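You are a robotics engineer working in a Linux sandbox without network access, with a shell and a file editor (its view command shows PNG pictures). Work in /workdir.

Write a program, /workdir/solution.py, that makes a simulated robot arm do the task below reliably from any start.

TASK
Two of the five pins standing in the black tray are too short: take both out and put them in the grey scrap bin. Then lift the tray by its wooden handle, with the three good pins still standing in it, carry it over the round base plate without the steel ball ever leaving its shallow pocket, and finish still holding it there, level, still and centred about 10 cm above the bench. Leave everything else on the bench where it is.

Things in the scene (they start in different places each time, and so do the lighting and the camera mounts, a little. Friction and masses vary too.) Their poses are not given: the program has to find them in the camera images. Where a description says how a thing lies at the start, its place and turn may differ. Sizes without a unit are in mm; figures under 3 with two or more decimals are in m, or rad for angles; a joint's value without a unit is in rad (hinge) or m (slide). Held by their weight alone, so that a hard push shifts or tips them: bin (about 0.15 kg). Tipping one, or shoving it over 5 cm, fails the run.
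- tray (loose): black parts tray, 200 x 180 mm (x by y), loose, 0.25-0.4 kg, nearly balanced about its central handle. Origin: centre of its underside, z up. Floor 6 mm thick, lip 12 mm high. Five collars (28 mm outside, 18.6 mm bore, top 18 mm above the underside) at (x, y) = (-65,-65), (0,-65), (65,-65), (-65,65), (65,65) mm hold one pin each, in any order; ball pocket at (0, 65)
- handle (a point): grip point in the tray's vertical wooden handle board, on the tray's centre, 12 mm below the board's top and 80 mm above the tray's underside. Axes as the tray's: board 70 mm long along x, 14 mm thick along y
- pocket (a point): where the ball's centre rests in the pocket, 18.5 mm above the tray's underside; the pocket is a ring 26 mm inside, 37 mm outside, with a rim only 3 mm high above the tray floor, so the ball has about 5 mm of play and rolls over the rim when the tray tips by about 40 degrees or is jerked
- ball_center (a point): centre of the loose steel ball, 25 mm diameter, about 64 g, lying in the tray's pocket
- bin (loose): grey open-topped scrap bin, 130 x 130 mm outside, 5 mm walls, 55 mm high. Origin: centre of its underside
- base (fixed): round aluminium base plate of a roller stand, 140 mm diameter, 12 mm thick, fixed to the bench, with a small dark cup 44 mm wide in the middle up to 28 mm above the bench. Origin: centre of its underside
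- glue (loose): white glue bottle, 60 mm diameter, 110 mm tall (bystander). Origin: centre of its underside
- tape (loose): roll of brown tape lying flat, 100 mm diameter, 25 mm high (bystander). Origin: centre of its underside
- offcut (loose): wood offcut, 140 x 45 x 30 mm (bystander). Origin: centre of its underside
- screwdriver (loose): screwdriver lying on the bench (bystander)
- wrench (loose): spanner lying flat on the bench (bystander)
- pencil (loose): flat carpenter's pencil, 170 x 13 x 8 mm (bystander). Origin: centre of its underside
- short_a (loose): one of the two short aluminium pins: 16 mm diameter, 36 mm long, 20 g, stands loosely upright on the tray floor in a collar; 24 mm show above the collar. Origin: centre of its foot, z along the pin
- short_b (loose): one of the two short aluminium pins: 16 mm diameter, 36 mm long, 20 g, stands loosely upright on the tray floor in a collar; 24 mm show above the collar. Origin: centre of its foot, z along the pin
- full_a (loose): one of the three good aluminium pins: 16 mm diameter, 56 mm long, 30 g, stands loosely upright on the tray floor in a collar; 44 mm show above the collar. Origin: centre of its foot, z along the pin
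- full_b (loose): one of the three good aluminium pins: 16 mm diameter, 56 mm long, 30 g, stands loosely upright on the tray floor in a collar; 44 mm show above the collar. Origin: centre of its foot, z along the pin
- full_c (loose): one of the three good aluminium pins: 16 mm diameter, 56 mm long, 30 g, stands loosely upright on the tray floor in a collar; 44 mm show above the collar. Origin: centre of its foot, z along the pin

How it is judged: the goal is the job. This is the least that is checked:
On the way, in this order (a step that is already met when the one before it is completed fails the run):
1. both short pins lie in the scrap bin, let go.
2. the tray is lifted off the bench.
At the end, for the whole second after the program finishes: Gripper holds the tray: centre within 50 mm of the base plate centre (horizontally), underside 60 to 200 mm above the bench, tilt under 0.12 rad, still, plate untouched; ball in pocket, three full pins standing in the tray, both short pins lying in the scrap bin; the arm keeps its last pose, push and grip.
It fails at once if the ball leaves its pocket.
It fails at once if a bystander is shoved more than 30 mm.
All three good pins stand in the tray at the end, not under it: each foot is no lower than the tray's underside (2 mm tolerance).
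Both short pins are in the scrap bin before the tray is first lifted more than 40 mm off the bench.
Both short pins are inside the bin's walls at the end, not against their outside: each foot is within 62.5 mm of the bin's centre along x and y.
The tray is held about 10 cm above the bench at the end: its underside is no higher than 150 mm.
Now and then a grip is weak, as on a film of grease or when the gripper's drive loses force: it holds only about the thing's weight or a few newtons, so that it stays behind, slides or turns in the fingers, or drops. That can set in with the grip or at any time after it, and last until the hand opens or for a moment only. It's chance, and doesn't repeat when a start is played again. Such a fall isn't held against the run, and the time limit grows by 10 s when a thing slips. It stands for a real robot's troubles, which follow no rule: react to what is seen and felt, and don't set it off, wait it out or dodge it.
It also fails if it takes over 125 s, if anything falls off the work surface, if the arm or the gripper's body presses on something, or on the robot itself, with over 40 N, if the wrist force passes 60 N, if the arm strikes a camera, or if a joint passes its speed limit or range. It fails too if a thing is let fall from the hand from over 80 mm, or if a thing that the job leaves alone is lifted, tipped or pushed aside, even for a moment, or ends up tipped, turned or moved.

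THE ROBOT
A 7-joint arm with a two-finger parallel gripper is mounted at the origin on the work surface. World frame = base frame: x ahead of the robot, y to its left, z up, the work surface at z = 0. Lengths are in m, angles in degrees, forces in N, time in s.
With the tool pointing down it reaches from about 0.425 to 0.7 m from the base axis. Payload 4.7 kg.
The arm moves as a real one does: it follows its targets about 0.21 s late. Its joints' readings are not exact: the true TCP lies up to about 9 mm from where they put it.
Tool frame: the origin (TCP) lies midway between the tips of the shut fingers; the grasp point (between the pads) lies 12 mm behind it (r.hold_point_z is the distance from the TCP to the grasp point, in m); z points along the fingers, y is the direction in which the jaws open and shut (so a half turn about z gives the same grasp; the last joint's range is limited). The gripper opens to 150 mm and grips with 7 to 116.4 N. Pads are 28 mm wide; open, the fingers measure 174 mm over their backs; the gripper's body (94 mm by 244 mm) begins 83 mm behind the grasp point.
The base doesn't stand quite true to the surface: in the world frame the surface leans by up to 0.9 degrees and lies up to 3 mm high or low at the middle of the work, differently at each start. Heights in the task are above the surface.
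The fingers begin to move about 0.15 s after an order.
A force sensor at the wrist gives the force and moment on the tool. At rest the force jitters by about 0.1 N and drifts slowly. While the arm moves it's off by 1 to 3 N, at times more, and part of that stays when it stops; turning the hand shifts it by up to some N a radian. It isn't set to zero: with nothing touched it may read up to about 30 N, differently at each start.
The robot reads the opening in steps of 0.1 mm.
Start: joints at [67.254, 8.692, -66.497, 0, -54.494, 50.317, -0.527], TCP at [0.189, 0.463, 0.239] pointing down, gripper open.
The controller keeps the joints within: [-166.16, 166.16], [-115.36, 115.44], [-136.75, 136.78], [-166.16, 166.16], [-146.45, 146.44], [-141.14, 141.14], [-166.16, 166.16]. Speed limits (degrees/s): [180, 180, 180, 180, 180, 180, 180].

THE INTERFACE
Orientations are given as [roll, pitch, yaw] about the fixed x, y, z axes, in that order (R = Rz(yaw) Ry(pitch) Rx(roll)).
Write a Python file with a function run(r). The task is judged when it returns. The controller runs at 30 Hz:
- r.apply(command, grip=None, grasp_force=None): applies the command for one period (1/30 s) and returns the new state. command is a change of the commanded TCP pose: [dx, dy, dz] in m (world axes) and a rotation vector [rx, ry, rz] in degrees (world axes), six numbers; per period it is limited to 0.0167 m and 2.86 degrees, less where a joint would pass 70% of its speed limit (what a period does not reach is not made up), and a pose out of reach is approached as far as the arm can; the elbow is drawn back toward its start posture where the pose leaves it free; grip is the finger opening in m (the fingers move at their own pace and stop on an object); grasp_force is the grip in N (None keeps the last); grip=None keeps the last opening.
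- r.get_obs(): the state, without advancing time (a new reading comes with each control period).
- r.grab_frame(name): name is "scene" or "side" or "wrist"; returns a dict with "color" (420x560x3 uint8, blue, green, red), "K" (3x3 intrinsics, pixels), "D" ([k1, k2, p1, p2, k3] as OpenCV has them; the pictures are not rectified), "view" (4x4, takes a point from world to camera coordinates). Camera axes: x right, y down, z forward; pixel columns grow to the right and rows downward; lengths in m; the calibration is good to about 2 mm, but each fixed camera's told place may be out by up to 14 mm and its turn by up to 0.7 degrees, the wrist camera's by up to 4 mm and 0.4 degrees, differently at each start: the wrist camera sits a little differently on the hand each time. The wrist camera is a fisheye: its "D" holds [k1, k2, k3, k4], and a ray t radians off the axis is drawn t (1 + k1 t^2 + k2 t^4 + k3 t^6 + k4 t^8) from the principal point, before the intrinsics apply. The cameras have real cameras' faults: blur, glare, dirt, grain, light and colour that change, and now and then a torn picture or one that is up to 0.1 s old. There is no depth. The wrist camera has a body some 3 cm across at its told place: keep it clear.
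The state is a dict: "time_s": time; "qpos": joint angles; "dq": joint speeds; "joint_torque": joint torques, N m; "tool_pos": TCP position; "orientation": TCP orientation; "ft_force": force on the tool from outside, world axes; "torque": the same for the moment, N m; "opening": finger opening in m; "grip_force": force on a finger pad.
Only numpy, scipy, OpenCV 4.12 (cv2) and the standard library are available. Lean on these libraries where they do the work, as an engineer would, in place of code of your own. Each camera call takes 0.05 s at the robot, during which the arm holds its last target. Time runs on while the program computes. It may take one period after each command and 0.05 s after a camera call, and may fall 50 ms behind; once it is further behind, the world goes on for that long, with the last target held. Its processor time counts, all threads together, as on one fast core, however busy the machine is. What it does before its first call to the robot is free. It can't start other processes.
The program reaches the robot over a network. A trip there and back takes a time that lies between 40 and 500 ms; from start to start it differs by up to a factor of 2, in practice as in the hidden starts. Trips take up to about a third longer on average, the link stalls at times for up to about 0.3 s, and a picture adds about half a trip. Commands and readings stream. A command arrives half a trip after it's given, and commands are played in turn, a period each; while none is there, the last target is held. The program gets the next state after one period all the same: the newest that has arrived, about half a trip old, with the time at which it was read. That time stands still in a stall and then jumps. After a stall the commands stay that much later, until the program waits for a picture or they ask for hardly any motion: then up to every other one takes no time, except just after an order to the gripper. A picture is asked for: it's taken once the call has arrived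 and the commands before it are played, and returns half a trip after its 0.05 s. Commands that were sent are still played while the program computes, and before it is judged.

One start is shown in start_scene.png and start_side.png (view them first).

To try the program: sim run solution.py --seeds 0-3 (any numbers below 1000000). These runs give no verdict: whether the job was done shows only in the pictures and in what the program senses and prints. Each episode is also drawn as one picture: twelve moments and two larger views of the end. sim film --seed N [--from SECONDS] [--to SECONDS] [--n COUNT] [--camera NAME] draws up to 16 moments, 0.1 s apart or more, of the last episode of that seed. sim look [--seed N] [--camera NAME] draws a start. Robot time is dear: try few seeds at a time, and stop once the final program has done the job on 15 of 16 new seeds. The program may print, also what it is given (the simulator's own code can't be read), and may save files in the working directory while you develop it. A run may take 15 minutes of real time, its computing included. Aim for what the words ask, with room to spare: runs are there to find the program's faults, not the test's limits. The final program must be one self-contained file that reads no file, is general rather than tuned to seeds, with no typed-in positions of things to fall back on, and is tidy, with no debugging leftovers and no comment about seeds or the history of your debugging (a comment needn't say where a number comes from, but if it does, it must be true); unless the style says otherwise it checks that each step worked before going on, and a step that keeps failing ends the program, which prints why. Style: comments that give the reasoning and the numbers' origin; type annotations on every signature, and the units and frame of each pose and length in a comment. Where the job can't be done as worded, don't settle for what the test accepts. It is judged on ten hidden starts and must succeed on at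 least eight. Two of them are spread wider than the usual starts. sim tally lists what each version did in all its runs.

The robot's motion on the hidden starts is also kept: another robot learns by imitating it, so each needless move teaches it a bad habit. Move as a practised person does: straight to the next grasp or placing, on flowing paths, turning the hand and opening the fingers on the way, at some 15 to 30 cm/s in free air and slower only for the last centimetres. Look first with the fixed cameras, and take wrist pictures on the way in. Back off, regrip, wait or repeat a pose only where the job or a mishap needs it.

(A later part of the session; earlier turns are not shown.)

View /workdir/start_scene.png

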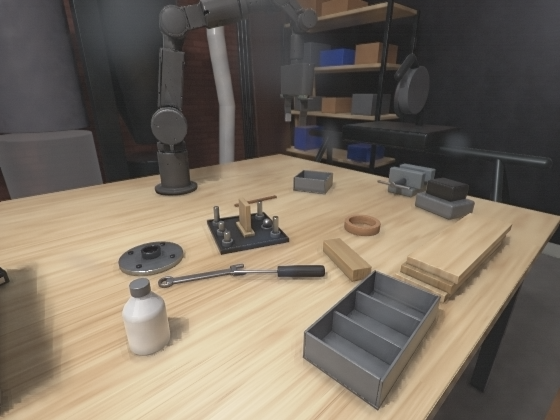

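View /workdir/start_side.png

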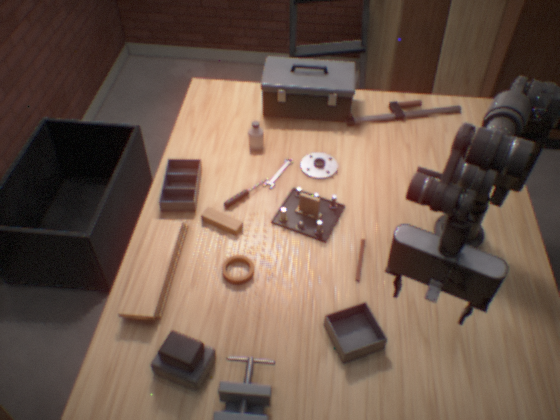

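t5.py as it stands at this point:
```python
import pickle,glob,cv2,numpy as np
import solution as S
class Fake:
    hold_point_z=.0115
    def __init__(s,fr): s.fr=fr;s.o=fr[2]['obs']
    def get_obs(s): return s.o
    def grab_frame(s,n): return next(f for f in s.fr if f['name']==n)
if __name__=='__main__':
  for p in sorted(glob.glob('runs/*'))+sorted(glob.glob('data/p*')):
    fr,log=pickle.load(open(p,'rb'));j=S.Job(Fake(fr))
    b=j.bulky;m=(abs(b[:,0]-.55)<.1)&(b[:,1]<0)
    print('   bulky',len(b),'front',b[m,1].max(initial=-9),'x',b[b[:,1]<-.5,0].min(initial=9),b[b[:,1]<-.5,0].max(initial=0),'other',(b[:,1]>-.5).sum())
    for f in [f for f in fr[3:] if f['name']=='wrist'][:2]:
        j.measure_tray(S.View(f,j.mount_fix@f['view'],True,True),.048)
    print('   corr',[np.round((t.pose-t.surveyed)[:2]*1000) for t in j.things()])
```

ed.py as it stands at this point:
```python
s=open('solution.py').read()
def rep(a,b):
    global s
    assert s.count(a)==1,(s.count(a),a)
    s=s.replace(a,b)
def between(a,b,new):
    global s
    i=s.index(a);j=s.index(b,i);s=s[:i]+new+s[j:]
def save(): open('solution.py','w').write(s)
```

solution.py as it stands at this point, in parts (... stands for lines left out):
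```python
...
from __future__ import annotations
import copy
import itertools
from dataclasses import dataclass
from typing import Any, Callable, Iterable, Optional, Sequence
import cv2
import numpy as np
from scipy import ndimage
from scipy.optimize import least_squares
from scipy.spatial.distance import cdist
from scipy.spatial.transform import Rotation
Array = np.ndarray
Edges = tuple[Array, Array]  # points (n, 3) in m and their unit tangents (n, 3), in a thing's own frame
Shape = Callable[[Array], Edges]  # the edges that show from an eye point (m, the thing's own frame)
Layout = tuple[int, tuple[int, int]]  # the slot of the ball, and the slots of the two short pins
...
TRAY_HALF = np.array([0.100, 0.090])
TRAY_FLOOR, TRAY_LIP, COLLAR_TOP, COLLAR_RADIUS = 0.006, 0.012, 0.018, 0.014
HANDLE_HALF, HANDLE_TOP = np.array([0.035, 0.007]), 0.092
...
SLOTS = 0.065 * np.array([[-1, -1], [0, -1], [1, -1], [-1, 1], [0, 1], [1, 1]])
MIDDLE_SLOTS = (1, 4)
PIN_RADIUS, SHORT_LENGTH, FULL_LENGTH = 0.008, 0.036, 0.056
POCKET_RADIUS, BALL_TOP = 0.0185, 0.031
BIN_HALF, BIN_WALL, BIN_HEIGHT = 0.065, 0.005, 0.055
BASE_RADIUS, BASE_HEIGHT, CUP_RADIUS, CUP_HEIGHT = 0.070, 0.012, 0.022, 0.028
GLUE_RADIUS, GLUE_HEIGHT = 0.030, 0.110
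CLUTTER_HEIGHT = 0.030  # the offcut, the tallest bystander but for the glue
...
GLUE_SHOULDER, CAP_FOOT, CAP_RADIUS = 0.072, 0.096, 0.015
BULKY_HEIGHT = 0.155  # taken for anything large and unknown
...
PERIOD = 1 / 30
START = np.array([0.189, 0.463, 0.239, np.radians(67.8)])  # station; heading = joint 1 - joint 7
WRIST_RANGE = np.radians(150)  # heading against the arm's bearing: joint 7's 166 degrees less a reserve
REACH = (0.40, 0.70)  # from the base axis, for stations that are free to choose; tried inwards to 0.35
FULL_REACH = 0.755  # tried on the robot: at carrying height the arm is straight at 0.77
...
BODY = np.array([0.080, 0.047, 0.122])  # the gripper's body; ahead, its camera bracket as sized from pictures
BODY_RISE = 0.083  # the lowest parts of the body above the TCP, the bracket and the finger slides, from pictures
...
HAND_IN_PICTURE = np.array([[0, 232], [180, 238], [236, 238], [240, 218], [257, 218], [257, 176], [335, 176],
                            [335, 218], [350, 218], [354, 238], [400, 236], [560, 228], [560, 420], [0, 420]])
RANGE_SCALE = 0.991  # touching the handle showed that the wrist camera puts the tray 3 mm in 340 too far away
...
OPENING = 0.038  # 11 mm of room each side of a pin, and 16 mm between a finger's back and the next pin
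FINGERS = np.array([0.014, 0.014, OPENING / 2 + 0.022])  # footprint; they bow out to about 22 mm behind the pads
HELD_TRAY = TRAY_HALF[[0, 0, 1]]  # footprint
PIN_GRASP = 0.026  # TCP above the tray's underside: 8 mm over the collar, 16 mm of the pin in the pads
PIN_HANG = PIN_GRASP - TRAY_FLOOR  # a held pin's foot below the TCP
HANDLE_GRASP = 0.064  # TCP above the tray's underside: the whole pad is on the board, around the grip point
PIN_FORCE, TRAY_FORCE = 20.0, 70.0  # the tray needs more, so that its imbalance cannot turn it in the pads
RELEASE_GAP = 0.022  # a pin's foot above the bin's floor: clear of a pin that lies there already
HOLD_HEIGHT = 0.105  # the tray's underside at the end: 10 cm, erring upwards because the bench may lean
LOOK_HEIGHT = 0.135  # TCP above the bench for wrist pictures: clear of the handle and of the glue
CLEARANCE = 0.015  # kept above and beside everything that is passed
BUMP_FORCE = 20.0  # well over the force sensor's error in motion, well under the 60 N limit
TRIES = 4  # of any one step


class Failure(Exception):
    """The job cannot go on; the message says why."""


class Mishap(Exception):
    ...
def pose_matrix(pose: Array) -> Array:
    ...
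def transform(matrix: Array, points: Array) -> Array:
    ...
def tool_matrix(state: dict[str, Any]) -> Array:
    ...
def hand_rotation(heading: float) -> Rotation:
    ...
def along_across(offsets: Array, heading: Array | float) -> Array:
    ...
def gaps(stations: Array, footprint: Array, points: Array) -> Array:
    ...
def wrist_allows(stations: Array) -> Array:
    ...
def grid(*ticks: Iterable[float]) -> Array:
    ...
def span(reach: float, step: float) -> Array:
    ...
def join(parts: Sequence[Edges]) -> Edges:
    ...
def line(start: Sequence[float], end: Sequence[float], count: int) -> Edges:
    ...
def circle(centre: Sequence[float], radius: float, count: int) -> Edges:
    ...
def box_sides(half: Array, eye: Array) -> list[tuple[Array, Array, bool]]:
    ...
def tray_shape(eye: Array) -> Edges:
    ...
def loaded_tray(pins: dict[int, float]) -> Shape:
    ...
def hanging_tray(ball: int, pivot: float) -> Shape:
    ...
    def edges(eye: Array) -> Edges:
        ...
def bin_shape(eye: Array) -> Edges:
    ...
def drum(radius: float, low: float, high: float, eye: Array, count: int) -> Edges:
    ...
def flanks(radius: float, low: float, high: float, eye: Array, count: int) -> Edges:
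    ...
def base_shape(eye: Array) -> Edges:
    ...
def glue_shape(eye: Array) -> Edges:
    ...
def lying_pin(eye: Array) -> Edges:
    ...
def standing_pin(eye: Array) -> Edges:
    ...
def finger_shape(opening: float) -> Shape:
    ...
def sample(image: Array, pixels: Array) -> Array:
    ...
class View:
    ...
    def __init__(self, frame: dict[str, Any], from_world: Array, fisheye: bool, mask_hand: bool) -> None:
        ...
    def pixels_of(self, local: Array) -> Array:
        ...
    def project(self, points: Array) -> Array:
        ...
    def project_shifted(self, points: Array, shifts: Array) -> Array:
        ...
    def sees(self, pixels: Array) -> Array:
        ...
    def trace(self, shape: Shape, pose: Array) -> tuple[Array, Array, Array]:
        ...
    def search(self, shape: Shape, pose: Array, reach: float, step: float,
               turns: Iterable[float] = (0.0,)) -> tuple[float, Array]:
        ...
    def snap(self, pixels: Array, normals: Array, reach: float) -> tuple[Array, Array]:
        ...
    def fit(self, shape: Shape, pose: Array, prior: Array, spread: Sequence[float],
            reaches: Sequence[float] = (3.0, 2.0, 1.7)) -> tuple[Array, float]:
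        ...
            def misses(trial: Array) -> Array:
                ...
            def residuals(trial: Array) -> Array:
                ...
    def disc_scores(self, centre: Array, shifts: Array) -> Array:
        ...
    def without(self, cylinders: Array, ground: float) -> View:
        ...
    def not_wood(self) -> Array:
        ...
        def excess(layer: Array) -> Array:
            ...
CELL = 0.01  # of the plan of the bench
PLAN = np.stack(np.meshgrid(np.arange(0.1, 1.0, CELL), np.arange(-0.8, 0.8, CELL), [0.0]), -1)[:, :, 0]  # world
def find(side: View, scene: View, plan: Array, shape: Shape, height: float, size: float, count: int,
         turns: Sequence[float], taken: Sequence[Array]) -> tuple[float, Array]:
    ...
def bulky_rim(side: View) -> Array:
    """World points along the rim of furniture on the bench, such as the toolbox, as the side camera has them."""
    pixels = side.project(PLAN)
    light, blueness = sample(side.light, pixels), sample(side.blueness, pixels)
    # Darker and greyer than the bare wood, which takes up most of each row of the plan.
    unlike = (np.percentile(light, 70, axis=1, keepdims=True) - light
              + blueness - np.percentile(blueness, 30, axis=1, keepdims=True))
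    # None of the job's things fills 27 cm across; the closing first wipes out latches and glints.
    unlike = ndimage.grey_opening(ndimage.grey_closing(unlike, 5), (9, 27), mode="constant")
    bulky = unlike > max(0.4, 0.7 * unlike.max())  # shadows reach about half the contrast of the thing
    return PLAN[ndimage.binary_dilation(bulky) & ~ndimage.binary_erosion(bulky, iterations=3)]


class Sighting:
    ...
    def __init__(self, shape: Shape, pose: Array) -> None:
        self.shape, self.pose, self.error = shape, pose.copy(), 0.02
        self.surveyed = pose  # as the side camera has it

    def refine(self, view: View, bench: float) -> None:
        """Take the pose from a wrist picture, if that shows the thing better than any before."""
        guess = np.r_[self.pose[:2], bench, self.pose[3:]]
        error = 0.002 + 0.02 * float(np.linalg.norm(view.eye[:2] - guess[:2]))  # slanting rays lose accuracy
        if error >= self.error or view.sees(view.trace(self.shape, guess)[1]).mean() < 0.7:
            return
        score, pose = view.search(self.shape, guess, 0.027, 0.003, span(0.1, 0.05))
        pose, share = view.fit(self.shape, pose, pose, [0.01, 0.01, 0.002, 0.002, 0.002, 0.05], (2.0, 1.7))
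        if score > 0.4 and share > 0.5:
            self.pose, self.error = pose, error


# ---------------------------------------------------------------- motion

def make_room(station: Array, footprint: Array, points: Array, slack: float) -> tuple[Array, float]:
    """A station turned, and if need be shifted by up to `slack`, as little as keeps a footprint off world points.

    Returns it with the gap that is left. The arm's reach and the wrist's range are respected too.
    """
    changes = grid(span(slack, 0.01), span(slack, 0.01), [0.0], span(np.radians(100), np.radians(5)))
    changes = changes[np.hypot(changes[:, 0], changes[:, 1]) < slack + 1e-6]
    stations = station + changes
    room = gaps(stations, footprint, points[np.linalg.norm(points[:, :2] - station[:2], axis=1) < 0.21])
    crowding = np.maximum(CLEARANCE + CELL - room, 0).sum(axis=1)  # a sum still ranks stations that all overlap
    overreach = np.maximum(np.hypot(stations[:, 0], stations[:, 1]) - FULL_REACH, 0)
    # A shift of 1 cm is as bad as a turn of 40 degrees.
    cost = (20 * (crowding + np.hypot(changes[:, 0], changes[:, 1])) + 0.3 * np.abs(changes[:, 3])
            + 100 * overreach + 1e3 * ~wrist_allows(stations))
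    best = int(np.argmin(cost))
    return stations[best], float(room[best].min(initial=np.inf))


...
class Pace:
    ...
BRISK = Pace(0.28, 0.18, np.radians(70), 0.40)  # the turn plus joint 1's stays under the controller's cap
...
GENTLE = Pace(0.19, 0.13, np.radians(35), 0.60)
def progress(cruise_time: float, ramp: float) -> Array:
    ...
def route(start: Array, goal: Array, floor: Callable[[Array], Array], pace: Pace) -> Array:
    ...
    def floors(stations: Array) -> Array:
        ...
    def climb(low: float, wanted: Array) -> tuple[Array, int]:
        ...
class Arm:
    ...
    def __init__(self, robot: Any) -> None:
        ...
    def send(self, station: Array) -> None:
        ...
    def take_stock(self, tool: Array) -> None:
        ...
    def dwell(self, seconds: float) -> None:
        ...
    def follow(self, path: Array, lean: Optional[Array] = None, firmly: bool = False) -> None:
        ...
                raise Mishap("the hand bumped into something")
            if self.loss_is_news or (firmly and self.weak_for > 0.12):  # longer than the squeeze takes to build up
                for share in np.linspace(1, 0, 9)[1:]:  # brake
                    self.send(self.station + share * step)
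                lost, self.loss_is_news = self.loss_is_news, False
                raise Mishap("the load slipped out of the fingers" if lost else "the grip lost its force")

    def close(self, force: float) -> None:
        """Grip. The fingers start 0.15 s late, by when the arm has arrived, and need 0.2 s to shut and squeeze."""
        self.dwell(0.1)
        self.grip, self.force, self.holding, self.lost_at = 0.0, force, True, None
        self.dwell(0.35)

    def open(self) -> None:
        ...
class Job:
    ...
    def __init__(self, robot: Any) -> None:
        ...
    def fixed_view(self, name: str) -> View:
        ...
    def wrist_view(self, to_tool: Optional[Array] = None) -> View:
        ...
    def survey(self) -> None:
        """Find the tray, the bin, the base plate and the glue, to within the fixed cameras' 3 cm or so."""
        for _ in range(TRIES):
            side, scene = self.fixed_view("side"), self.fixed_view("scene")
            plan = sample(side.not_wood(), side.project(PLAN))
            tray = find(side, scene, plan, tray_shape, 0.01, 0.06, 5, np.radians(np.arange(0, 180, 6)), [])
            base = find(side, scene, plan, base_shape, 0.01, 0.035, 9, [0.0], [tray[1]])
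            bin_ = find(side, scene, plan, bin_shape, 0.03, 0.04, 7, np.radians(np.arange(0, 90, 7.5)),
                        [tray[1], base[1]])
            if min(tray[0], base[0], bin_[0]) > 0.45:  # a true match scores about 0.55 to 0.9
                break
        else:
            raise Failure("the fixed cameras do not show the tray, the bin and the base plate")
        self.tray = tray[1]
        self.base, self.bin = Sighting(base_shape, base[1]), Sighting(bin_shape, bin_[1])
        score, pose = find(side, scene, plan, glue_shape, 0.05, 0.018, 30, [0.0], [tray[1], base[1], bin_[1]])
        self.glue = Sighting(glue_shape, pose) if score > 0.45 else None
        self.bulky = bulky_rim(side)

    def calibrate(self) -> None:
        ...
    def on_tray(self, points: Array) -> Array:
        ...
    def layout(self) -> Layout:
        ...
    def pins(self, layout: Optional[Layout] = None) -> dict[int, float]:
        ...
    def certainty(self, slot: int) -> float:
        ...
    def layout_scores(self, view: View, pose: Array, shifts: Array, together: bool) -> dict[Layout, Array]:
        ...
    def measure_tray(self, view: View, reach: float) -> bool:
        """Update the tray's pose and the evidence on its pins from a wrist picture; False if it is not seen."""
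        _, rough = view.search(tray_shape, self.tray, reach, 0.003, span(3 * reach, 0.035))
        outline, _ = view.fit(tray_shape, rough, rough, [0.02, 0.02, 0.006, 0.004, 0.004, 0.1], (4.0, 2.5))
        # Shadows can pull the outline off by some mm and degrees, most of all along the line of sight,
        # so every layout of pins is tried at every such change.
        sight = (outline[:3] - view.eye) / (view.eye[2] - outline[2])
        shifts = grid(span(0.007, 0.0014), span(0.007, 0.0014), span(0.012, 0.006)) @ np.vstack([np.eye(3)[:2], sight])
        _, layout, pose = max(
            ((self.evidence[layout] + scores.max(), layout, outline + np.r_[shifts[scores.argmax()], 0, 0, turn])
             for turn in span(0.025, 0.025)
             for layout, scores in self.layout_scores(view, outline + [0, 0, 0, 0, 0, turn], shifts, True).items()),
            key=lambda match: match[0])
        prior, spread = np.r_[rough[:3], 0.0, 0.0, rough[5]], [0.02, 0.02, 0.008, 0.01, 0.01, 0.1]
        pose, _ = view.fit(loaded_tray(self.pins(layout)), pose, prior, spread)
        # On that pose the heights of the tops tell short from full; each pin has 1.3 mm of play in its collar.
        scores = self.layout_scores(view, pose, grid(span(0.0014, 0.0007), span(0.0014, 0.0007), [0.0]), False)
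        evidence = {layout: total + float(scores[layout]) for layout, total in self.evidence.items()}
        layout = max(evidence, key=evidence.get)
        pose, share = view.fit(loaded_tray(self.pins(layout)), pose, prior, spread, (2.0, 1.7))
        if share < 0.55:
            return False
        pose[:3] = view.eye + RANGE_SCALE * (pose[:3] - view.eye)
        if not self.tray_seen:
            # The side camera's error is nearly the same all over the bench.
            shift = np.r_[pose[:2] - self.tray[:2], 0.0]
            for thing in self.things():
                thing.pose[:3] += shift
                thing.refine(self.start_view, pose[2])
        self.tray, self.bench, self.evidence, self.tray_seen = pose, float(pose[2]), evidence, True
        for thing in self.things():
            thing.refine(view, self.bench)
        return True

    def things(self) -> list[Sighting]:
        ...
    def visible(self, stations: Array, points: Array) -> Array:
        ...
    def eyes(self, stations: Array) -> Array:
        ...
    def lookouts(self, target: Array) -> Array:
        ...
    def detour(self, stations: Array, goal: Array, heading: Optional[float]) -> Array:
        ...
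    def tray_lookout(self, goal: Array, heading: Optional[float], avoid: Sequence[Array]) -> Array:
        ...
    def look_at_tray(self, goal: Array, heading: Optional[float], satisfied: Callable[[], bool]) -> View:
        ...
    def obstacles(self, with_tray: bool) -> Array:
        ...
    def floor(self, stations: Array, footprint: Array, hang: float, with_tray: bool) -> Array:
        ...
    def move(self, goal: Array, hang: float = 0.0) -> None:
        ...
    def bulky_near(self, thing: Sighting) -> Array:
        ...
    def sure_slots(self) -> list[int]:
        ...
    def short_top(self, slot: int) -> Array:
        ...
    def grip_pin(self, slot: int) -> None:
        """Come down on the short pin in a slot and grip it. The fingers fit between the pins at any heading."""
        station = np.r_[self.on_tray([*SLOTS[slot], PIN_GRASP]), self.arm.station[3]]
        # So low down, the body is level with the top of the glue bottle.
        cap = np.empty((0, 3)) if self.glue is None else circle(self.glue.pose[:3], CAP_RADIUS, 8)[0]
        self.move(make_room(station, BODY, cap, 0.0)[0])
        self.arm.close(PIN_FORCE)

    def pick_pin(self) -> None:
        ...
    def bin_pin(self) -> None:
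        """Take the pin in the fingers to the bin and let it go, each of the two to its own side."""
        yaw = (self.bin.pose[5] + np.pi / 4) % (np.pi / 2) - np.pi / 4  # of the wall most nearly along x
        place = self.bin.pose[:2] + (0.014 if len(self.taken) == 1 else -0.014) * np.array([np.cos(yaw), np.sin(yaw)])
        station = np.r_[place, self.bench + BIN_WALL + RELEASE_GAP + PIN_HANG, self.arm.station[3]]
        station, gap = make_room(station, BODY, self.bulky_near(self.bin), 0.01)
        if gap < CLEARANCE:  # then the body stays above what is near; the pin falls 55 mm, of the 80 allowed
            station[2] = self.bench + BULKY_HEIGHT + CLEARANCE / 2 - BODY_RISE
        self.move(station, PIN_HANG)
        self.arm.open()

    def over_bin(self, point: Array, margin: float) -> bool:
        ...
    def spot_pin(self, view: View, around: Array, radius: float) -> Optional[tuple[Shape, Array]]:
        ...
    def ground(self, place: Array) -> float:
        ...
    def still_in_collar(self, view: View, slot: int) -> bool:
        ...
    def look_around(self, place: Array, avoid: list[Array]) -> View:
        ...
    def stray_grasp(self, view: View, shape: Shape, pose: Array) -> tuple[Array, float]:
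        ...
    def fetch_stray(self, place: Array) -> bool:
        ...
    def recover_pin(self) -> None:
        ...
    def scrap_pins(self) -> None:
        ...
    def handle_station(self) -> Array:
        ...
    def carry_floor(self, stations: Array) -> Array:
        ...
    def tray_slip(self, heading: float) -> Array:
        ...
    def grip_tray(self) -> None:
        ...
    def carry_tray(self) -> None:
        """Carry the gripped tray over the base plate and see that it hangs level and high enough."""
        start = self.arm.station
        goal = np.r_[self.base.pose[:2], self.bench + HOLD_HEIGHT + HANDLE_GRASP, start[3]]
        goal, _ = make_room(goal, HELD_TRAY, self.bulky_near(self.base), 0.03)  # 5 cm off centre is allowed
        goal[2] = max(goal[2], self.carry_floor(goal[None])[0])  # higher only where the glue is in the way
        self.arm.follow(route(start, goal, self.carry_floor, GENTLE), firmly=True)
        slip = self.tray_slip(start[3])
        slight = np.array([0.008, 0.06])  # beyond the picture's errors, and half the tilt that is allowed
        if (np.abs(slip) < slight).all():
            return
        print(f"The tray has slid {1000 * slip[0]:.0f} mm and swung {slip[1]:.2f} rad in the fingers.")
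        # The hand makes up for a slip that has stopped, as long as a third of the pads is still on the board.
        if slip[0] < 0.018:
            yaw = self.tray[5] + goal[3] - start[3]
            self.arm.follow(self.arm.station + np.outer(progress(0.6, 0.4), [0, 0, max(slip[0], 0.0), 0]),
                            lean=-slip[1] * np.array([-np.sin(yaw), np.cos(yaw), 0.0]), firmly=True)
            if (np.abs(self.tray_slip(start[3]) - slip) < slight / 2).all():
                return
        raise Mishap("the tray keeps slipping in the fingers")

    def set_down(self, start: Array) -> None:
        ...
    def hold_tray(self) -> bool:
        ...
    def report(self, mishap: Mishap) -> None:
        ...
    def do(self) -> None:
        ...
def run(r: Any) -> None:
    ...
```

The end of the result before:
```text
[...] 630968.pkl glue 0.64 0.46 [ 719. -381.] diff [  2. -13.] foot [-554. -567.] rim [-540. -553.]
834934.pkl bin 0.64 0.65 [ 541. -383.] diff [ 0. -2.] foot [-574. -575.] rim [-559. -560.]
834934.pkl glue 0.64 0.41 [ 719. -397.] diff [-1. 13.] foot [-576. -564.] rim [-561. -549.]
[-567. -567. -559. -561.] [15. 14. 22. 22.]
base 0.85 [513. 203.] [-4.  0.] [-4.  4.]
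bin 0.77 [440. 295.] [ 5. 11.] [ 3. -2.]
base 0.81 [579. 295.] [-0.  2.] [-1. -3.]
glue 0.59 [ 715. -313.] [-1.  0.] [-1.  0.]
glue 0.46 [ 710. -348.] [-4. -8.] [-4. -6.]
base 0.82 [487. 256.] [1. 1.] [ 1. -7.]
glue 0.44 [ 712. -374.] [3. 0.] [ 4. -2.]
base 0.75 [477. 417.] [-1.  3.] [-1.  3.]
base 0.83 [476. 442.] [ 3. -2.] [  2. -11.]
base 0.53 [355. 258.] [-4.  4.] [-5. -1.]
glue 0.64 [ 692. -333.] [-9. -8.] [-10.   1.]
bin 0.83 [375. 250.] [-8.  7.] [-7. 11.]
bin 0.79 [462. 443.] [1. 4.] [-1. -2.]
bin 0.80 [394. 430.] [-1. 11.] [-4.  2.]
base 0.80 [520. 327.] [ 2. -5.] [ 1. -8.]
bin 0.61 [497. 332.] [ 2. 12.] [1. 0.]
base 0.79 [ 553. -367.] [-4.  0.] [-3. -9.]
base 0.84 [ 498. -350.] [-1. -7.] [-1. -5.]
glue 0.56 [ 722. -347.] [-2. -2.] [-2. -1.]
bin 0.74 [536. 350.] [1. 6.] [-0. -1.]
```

```bash
cd /workdir && cat > t17.py <<'E'
import pickle,glob,numpy as np,cv2
import solution as S
seen=set();T=[]
for p in sorted(glob.glob('runs/*'))+sorted(glob.glob('data/p*')):
    fr,log=pickle.load(open(p,'rb'))
    key=tuple(np.round(np.array(fr[0]['view']).ravel(),4))
    if key in seen: continue
    seen.add(key);v=S.View(fr[0],np.array(fr[0]['view']),False,False);b=S.bulky_rim(v)
    P=np.stack(np.meshgrid(np.arange(.25,.85,.002),np.arange(-.8,-.44,.002),[0.]),-1)[:,:,0]
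    pl=S.sample(fr[0]['color'],v.project(P))
    for q in b: cv2.circle(pl,(int(round((q[0]-.25)*500)),int(round((q[1]+.8)*500))),0,(0,255,0),-1)
    cv2.putText(pl,p[-10:-4]+' %d'%(b[:,1]>-.48).sum(),(2,175),0,.4,(0,0,255));T.append(pl)
while len(T)%6:T.append(0*T[0])
cv2.imwrite('m.png',np.vstack([np.hstack(T[i:i+6]) for i in range(0,len(T),6)]))
E
python t17.py
```

View /workdir/m.png

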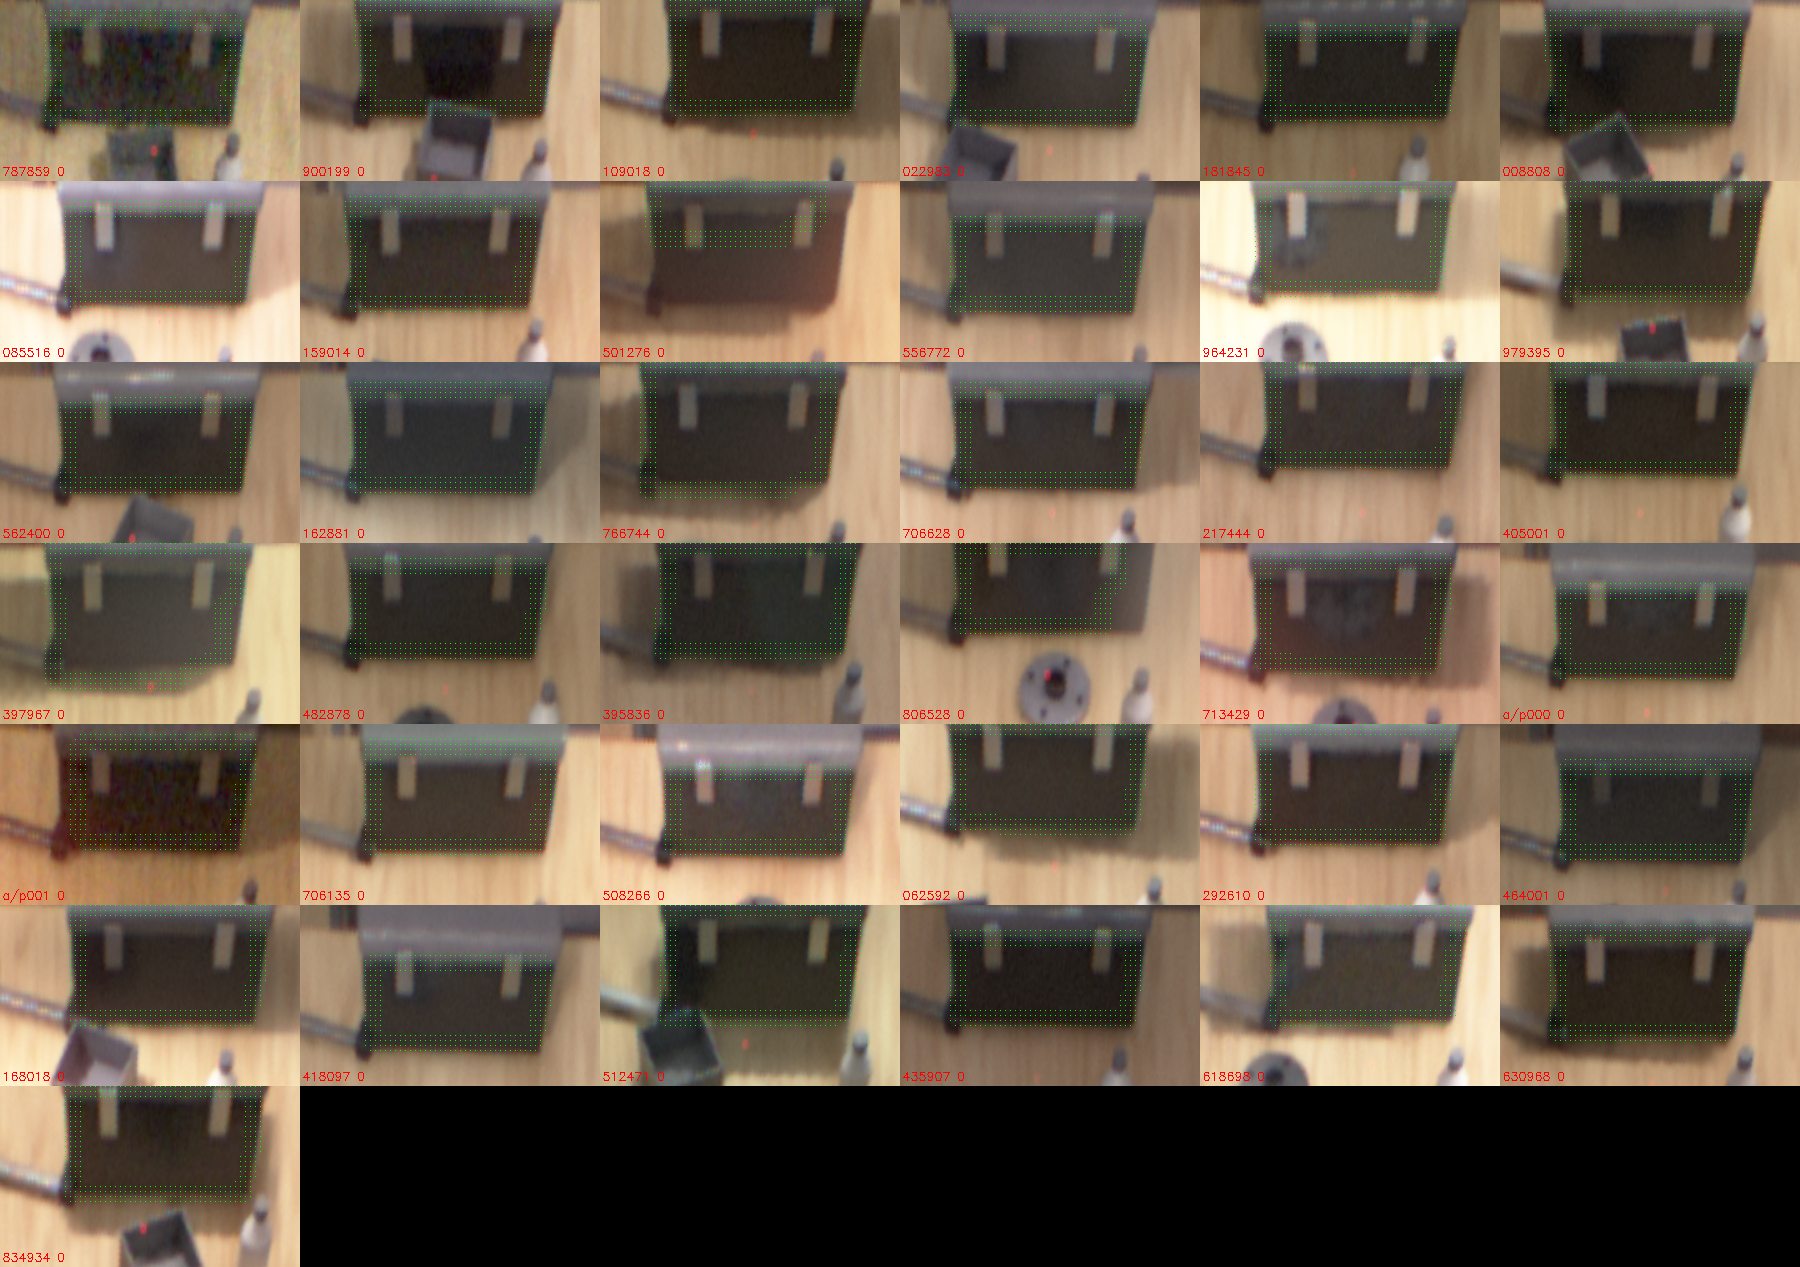

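```bash
cd /workdir && cat > t18.py <<'E'
import pickle,glob,numpy as np,cv2,inspect
import solution as S
from t5 import Fake
np.set_printoptions(precision=0,suppress=True,linewidth=250)
seen=set();V=[]
for p in sorted(glob.glob('runs/*'))+sorted(glob.glob('data/p*')):
    fr,log=pickle.load(open(p,'rb'))
    key=tuple(np.round(np.array(fr[0]['view']).ravel(),4))
    if key in seen: continue
    seen.add(key);j=S.Job(Fake(fr))
    W=[S.View(f,j.mount_fix@f['view'],True,True) for f in fr[3:] if f['name']=='wrist'][:1]
    if not W: continue
    t0=j.tray.copy();j.measure_tray(W[0],.048)
    V.append((S.View(fr[0],np.array(fr[0]['view']),False,False),1.42*(j.tray[1]-t0[1])))
src=inspect.getsource(S.bulky_rim)
for th in (.7,.65,.6,.55):
    d=dict(vars(S));exec(src.replace('0.7 * unlike.max()','%f * unlike.max()'%th),d);o=[];n=[]
    for v,s in V:
        b=d['bulky_rim'](v);o.append(b[(abs(b[:,0]-.55)<.1)&(b[:,1]<0),1].max()+s);n.append((b[:,1]>-.45).sum())
    print(th,np.sort(o)*1e3,sum(n))
E
python t18.py
```

```text
0.7 [-680. -581. -580. -580. -574. -571. -570. -570. -567. -567. -567. -567. -566. -565. -564. -564. -562. -562. -560. -559. -559. -558. -558. -556. -555. -554. -554. -554. -552. -552. -551. -550. -549. -548. -541. -540. -526.] 0
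0.65 [-581. -580. -580. -574. -571. -570. -570. -567. -567. -567. -566. -565. -562. -562. -560. -559. -558. -557. -556. -555. -554. -554. -554. -554. -554. -552. -550. -549. -549. -548. -548. -542. -541. -540. -531. -526. -510.] 294
0.6 [-580. -580. -574. -571. -571. -570. -567. -567. -567. -566. -565. -562. -560. -559. -558. -557. -556. -555. -554. -554. -554. -554. -552. -550. -550. -549. -549. -548. -548. -544. -542. -542. -541. -531. -530. -516. -510.] 310
0.55 [-580. -574. -571. -570. -567. -567. -566. -565. -562. -561. -560. -560. -559. -558. -557. -557. -556. -554. -554. -554. -552. -550. -549. -548. -548. -545. -544. -544. -542. -541. -540. -539. -532. -530. -521. -516. -510.] 313
```

```bash
cd /workdir && python - <<'E'
from ed import *
import ed
ed.rep('''CLEARANCE = 0.015  # kept above and beside everything that is passed
''','''CLEARANCE = 0.015  # kept above and beside everything that is passed
BULKY_GAP = 0.045  # kept beside mapped furniture: by touch, the toolbox's lid stands 2 to 4 cm out from its mapped foot
''')
ed.rep('''BUMP_FORCE = 20.0  # well over the force sensor's error in motion, well under the 60 N limit
''','''BUMP_FORCE = 20.0  # well over the force sensor's error in motion, well under the 60 N limit
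TOUCH_FORCE = 9.0  # sideways and at rest, where the sensor was seen to stray by up to 6.5 N in a carry
''')
ed.rep("pose.copy(), 0.02\n","pose.copy(), 0.008\n")
ed.rep('''        error = 0.002 + 0.02 * float(np.linalg.norm(view.eye[:2] - guess[:2]))  # slanting rays lose accuracy
''','''        # Slanting rays lose range accuracy with the square of the distance: beyond 35 cm the side camera is better.
        error = 0.002 + 0.05 * float(np.linalg.norm(view.eye[:2] - guess[:2])) ** 2
''')
ed.rep('''def make_room(station: Array, footprint: Array, points: Array, slack: float) -> tuple[Array, float]:
    """A station turned, and if need be shifted by up to `slack`, as little as keeps a footprint off world points.

    Returns it with the gap that is left. The arm's reach and the wrist's range are respected too.
''','''def make_room(station: Array, footprint: Array, points: Array, gap: float, slack: float) -> tuple[Array, float]:
    """A station turned, and if need be shifted by up to `slack`, just enough to keep a footprint `gap` off points.

    The points are in the world frame. Returns the station with the gap that it has. The arm's reach and the
    wrist's range are respected too.
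''')
ed.rep("station[:2], axis=1) < 0.21])","station[:2], axis=1) < 0.18 + gap])")
ed.rep("np.maximum(CLEARANCE + CELL - room, 0)","np.maximum(gap - room, 0)")
ed.rep("make_room(station, BODY, cap, 0.0)","make_room(station, BODY, cap, 0.025, 0.0)")
ed.rep('''self.bulky_near(self.bin), 0.01)
        if gap < CLEARANCE:  #''','''self.bulky_near(self.bin), BULKY_GAP, 0.01)
        if gap < BULKY_GAP - CELL:  #''')
ed.rep("self.bulky_near(self.base), 0.03)  # 5 cm off centre is allowed","self.bulky_near(self.base), BULKY_GAP, 0.03)  # of the 5 cm allowed")
ed.rep('''        self.bulky = bulky_rim(side)
''','''        self.bulky, self.side_eye = bulky_rim(side), side.eye
''')
ed.rep('''            # The side camera's error is nearly the same all over the bench.
            shift = np.r_[pose[:2] - self.tray[:2], 0.0]
            for thing in self.things():
                thing.pose[:3] += shift
''','''            # The side camera's error is mostly a turn: the same way all over the bench, and growing with distance.
            error = (pose[:2] - self.tray[:2]) / np.linalg.norm(self.tray[:2] - self.side_eye[:2])
            for thing in self.things():
                thing.pose[:2] += error * np.linalg.norm(thing.pose[:2] - self.side_eye[:2])
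''')
ed.rep('''    def close(self, force: float) -> None:
''','''    def ease_off(self, free_force: Array) -> bool:
        """Give way to a sideways push, if the force differs from one read when free (world axes); True if it did."""
        push = (self.state["ft_force"] - free_force)[:2]
        size = float(np.linalg.norm(push))
        if size < TOUCH_FORCE:
            return False
        distance = 0.001 * size + 0.005  # the arm was seen to yield 1 mm a newton; 5 mm more makes a gap
        for station in self.station + np.outer(progress(0.5, 0.4), np.r_[distance * push / size, 0, 0]):
            self.send(station)  # unwatched, for the force is meant to change
        return True

    def close(self, force: float) -> None:
''')
ed.rep('''see that it hangs level and high enough."""
        start = self.arm.station
''','''see that it hangs free, level and high enough."""
        start, free_force = self.arm.station, np.array(self.arm.state["ft_force"])
''')
ed.rep('''        slip = self.tray_slip(start[3])
        slight''','''        slip = self.tray_slip(start[3])
        if self.arm.ease_off(free_force):
            print("The tray came up against something and was moved off it.")
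            slip = self.tray_slip(start[3])
        slight''')
ed.save()
E
awk 'length>120' solution.py
cat > t19.py <<'E'
import pickle,glob,numpy as np
import solution as S
from t5 import Fake
np.set_printoptions(precision=0,suppress=True,linewidth=250)
seen=set()
box=np.c_[np.linspace(.355,.73,60),np.full(60,-.54),np.zeros(60)]
for p in sorted(glob.glob('runs/*'))+sorted(glob.glob('data/p*')):
    fr,log=pickle.load(open(p,'rb'))
    key=tuple(np.round(np.array(fr[0]['view']).ravel(),4))
    if key in seen: continue
    seen.add(key);j=S.Job(Fake(fr))
    W=[S.View(f,j.mount_fix@f['view'],True,True) for f in fr[3:] if f['name']=='wrist'][:1]
    if not W: continue
    j.measure_tray(W[0],.048)
    for n,t,fp,sl in (('base',j.base,S.HELD_TRAY,.03),('bin',j.bin,S.BODY,.01)):
        if t.pose[1]>-.33: continue
        o=[]
        for h in np.radians(np.arange(-150,90,30)):
            st=np.r_[t.pose[:3],h];g,gap=S.make_room(st,fp,j.bulky_near(t),S.BULKY_GAP,sl)
            o.append((np.linalg.norm((g-st)[:2])*1e3,abs(np.degrees(g[3]-h)),min(gap,.2)*1e3,S.gaps(g[None],fp,box).min()*1e3))
        o=np.array(o);print(p[-10:],n,t.pose[:2]*1e3,'shift max',o[:,0].max().round(),'turn mean/max',o[:,1].mean().round(),o[:,1].max().round(),'gap',o[:,2].min().round(),'true gap',o[:,3].min().round())
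E
python t19.py
```

```text
787859.pkl bin [ 546. -427.] shift max 0.0 turn mean/max 33.0 65.0 gap 45.0 true gap 19.0
900199.pkl bin [ 540. -442.] shift max 0.0 turn mean/max 39.0 75.0 gap 48.0 true gap 18.0
109018.pkl base [ 490. -352.] shift max 0.0 turn mean/max 0.0 0.0 gap 81.0 true gap 56.0
022983.pkl bin [ 400. -410.] shift max 0.0 turn mean/max 26.0 60.0 gap 44.0 true gap 27.0
008808.pkl bin [ 465. -420.] shift max 0.0 turn mean/max 38.0 70.0 gap 47.0 true gap 34.0
085516.pkl base [ 429. -432.] shift max 20.0 turn mean/max 30.0 55.0 gap 45.0 true gap 20.0
964231.pkl base [ 430. -418.] shift max 10.0 turn mean/max 34.0 60.0 gap 48.0 true gap 32.0
979395.pkl bin [ 520. -375.] shift max 0.0 turn mean/max 2.0 10.0 gap 45.0 true gap 23.0
562400.pkl bin [ 529. -406.] shift max 10.0 turn mean/max 18.0 45.0 gap 45.0 true gap 22.0
766744.pkl base [ 449. -369.] shift max 0.0 turn mean/max 6.0 10.0 gap 47.0 true gap 46.0
706628.pkl base [ 515. -362.] shift max 0.0 turn mean/max 0.0 0.0 gap 70.0 true gap 47.0
217444.pkl base [ 544. -339.] shift max 0.0 turn mean/max 0.0 0.0 gap 200.0 true gap 70.0
405001.pkl base [ 432. -341.] shift max 0.0 turn mean/max 0.0 0.0 gap 85.0 true gap 68.0
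482878.pkl base [ 502. -392.] shift max 0.0 turn mean/max 0.0 0.0 gap 51.0 true gap 17.0
806528.pkl base [ 546. -450.] shift max 20.0 turn mean/max 34.0 60.0 gap 48.0 true gap 10.0
713429.pkl base [ 534. -433.] shift max 10.0 turn mean/max 34.0 60.0 gap 48.0 true gap 17.0
a/p000.pkl base [ 549. -367.] shift max 0.0 turn mean/max 0.0 0.0 gap 50.0 true gap 42.0
a/p001.pkl base [ 498. -358.] shift max 0.0 turn mean/max 0.0 0.0 gap 75.0 true gap 51.0
508266.pkl base [ 554. -385.] shift max 0.0 turn mean/max 9.0 15.0 gap 47.0 true gap 35.0
168018.pkl bin [ 399. -418.] shift max 0.0 turn mean/max 26.0 60.0 gap 45.0 true gap 19.0
418097.pkl base [ 462. -380.] shift max 0.0 turn mean/max 0.0 0.0 gap 51.0 true gap 28.0
512471.pkl bin [ 392. -428.] shift max 0.0 turn mean/max 35.0 70.0 gap 45.0 true gap 24.0
618698.pkl base [ 370. -418.] shift max 10.0 turn mean/max 24.0 50.0 gap 45.0 true gap 27.0
834934.pkl bin [ 540. -382.] shift max 0.0 turn mean/max 6.0 25.0 gap 47.0 true gap 28.0
```

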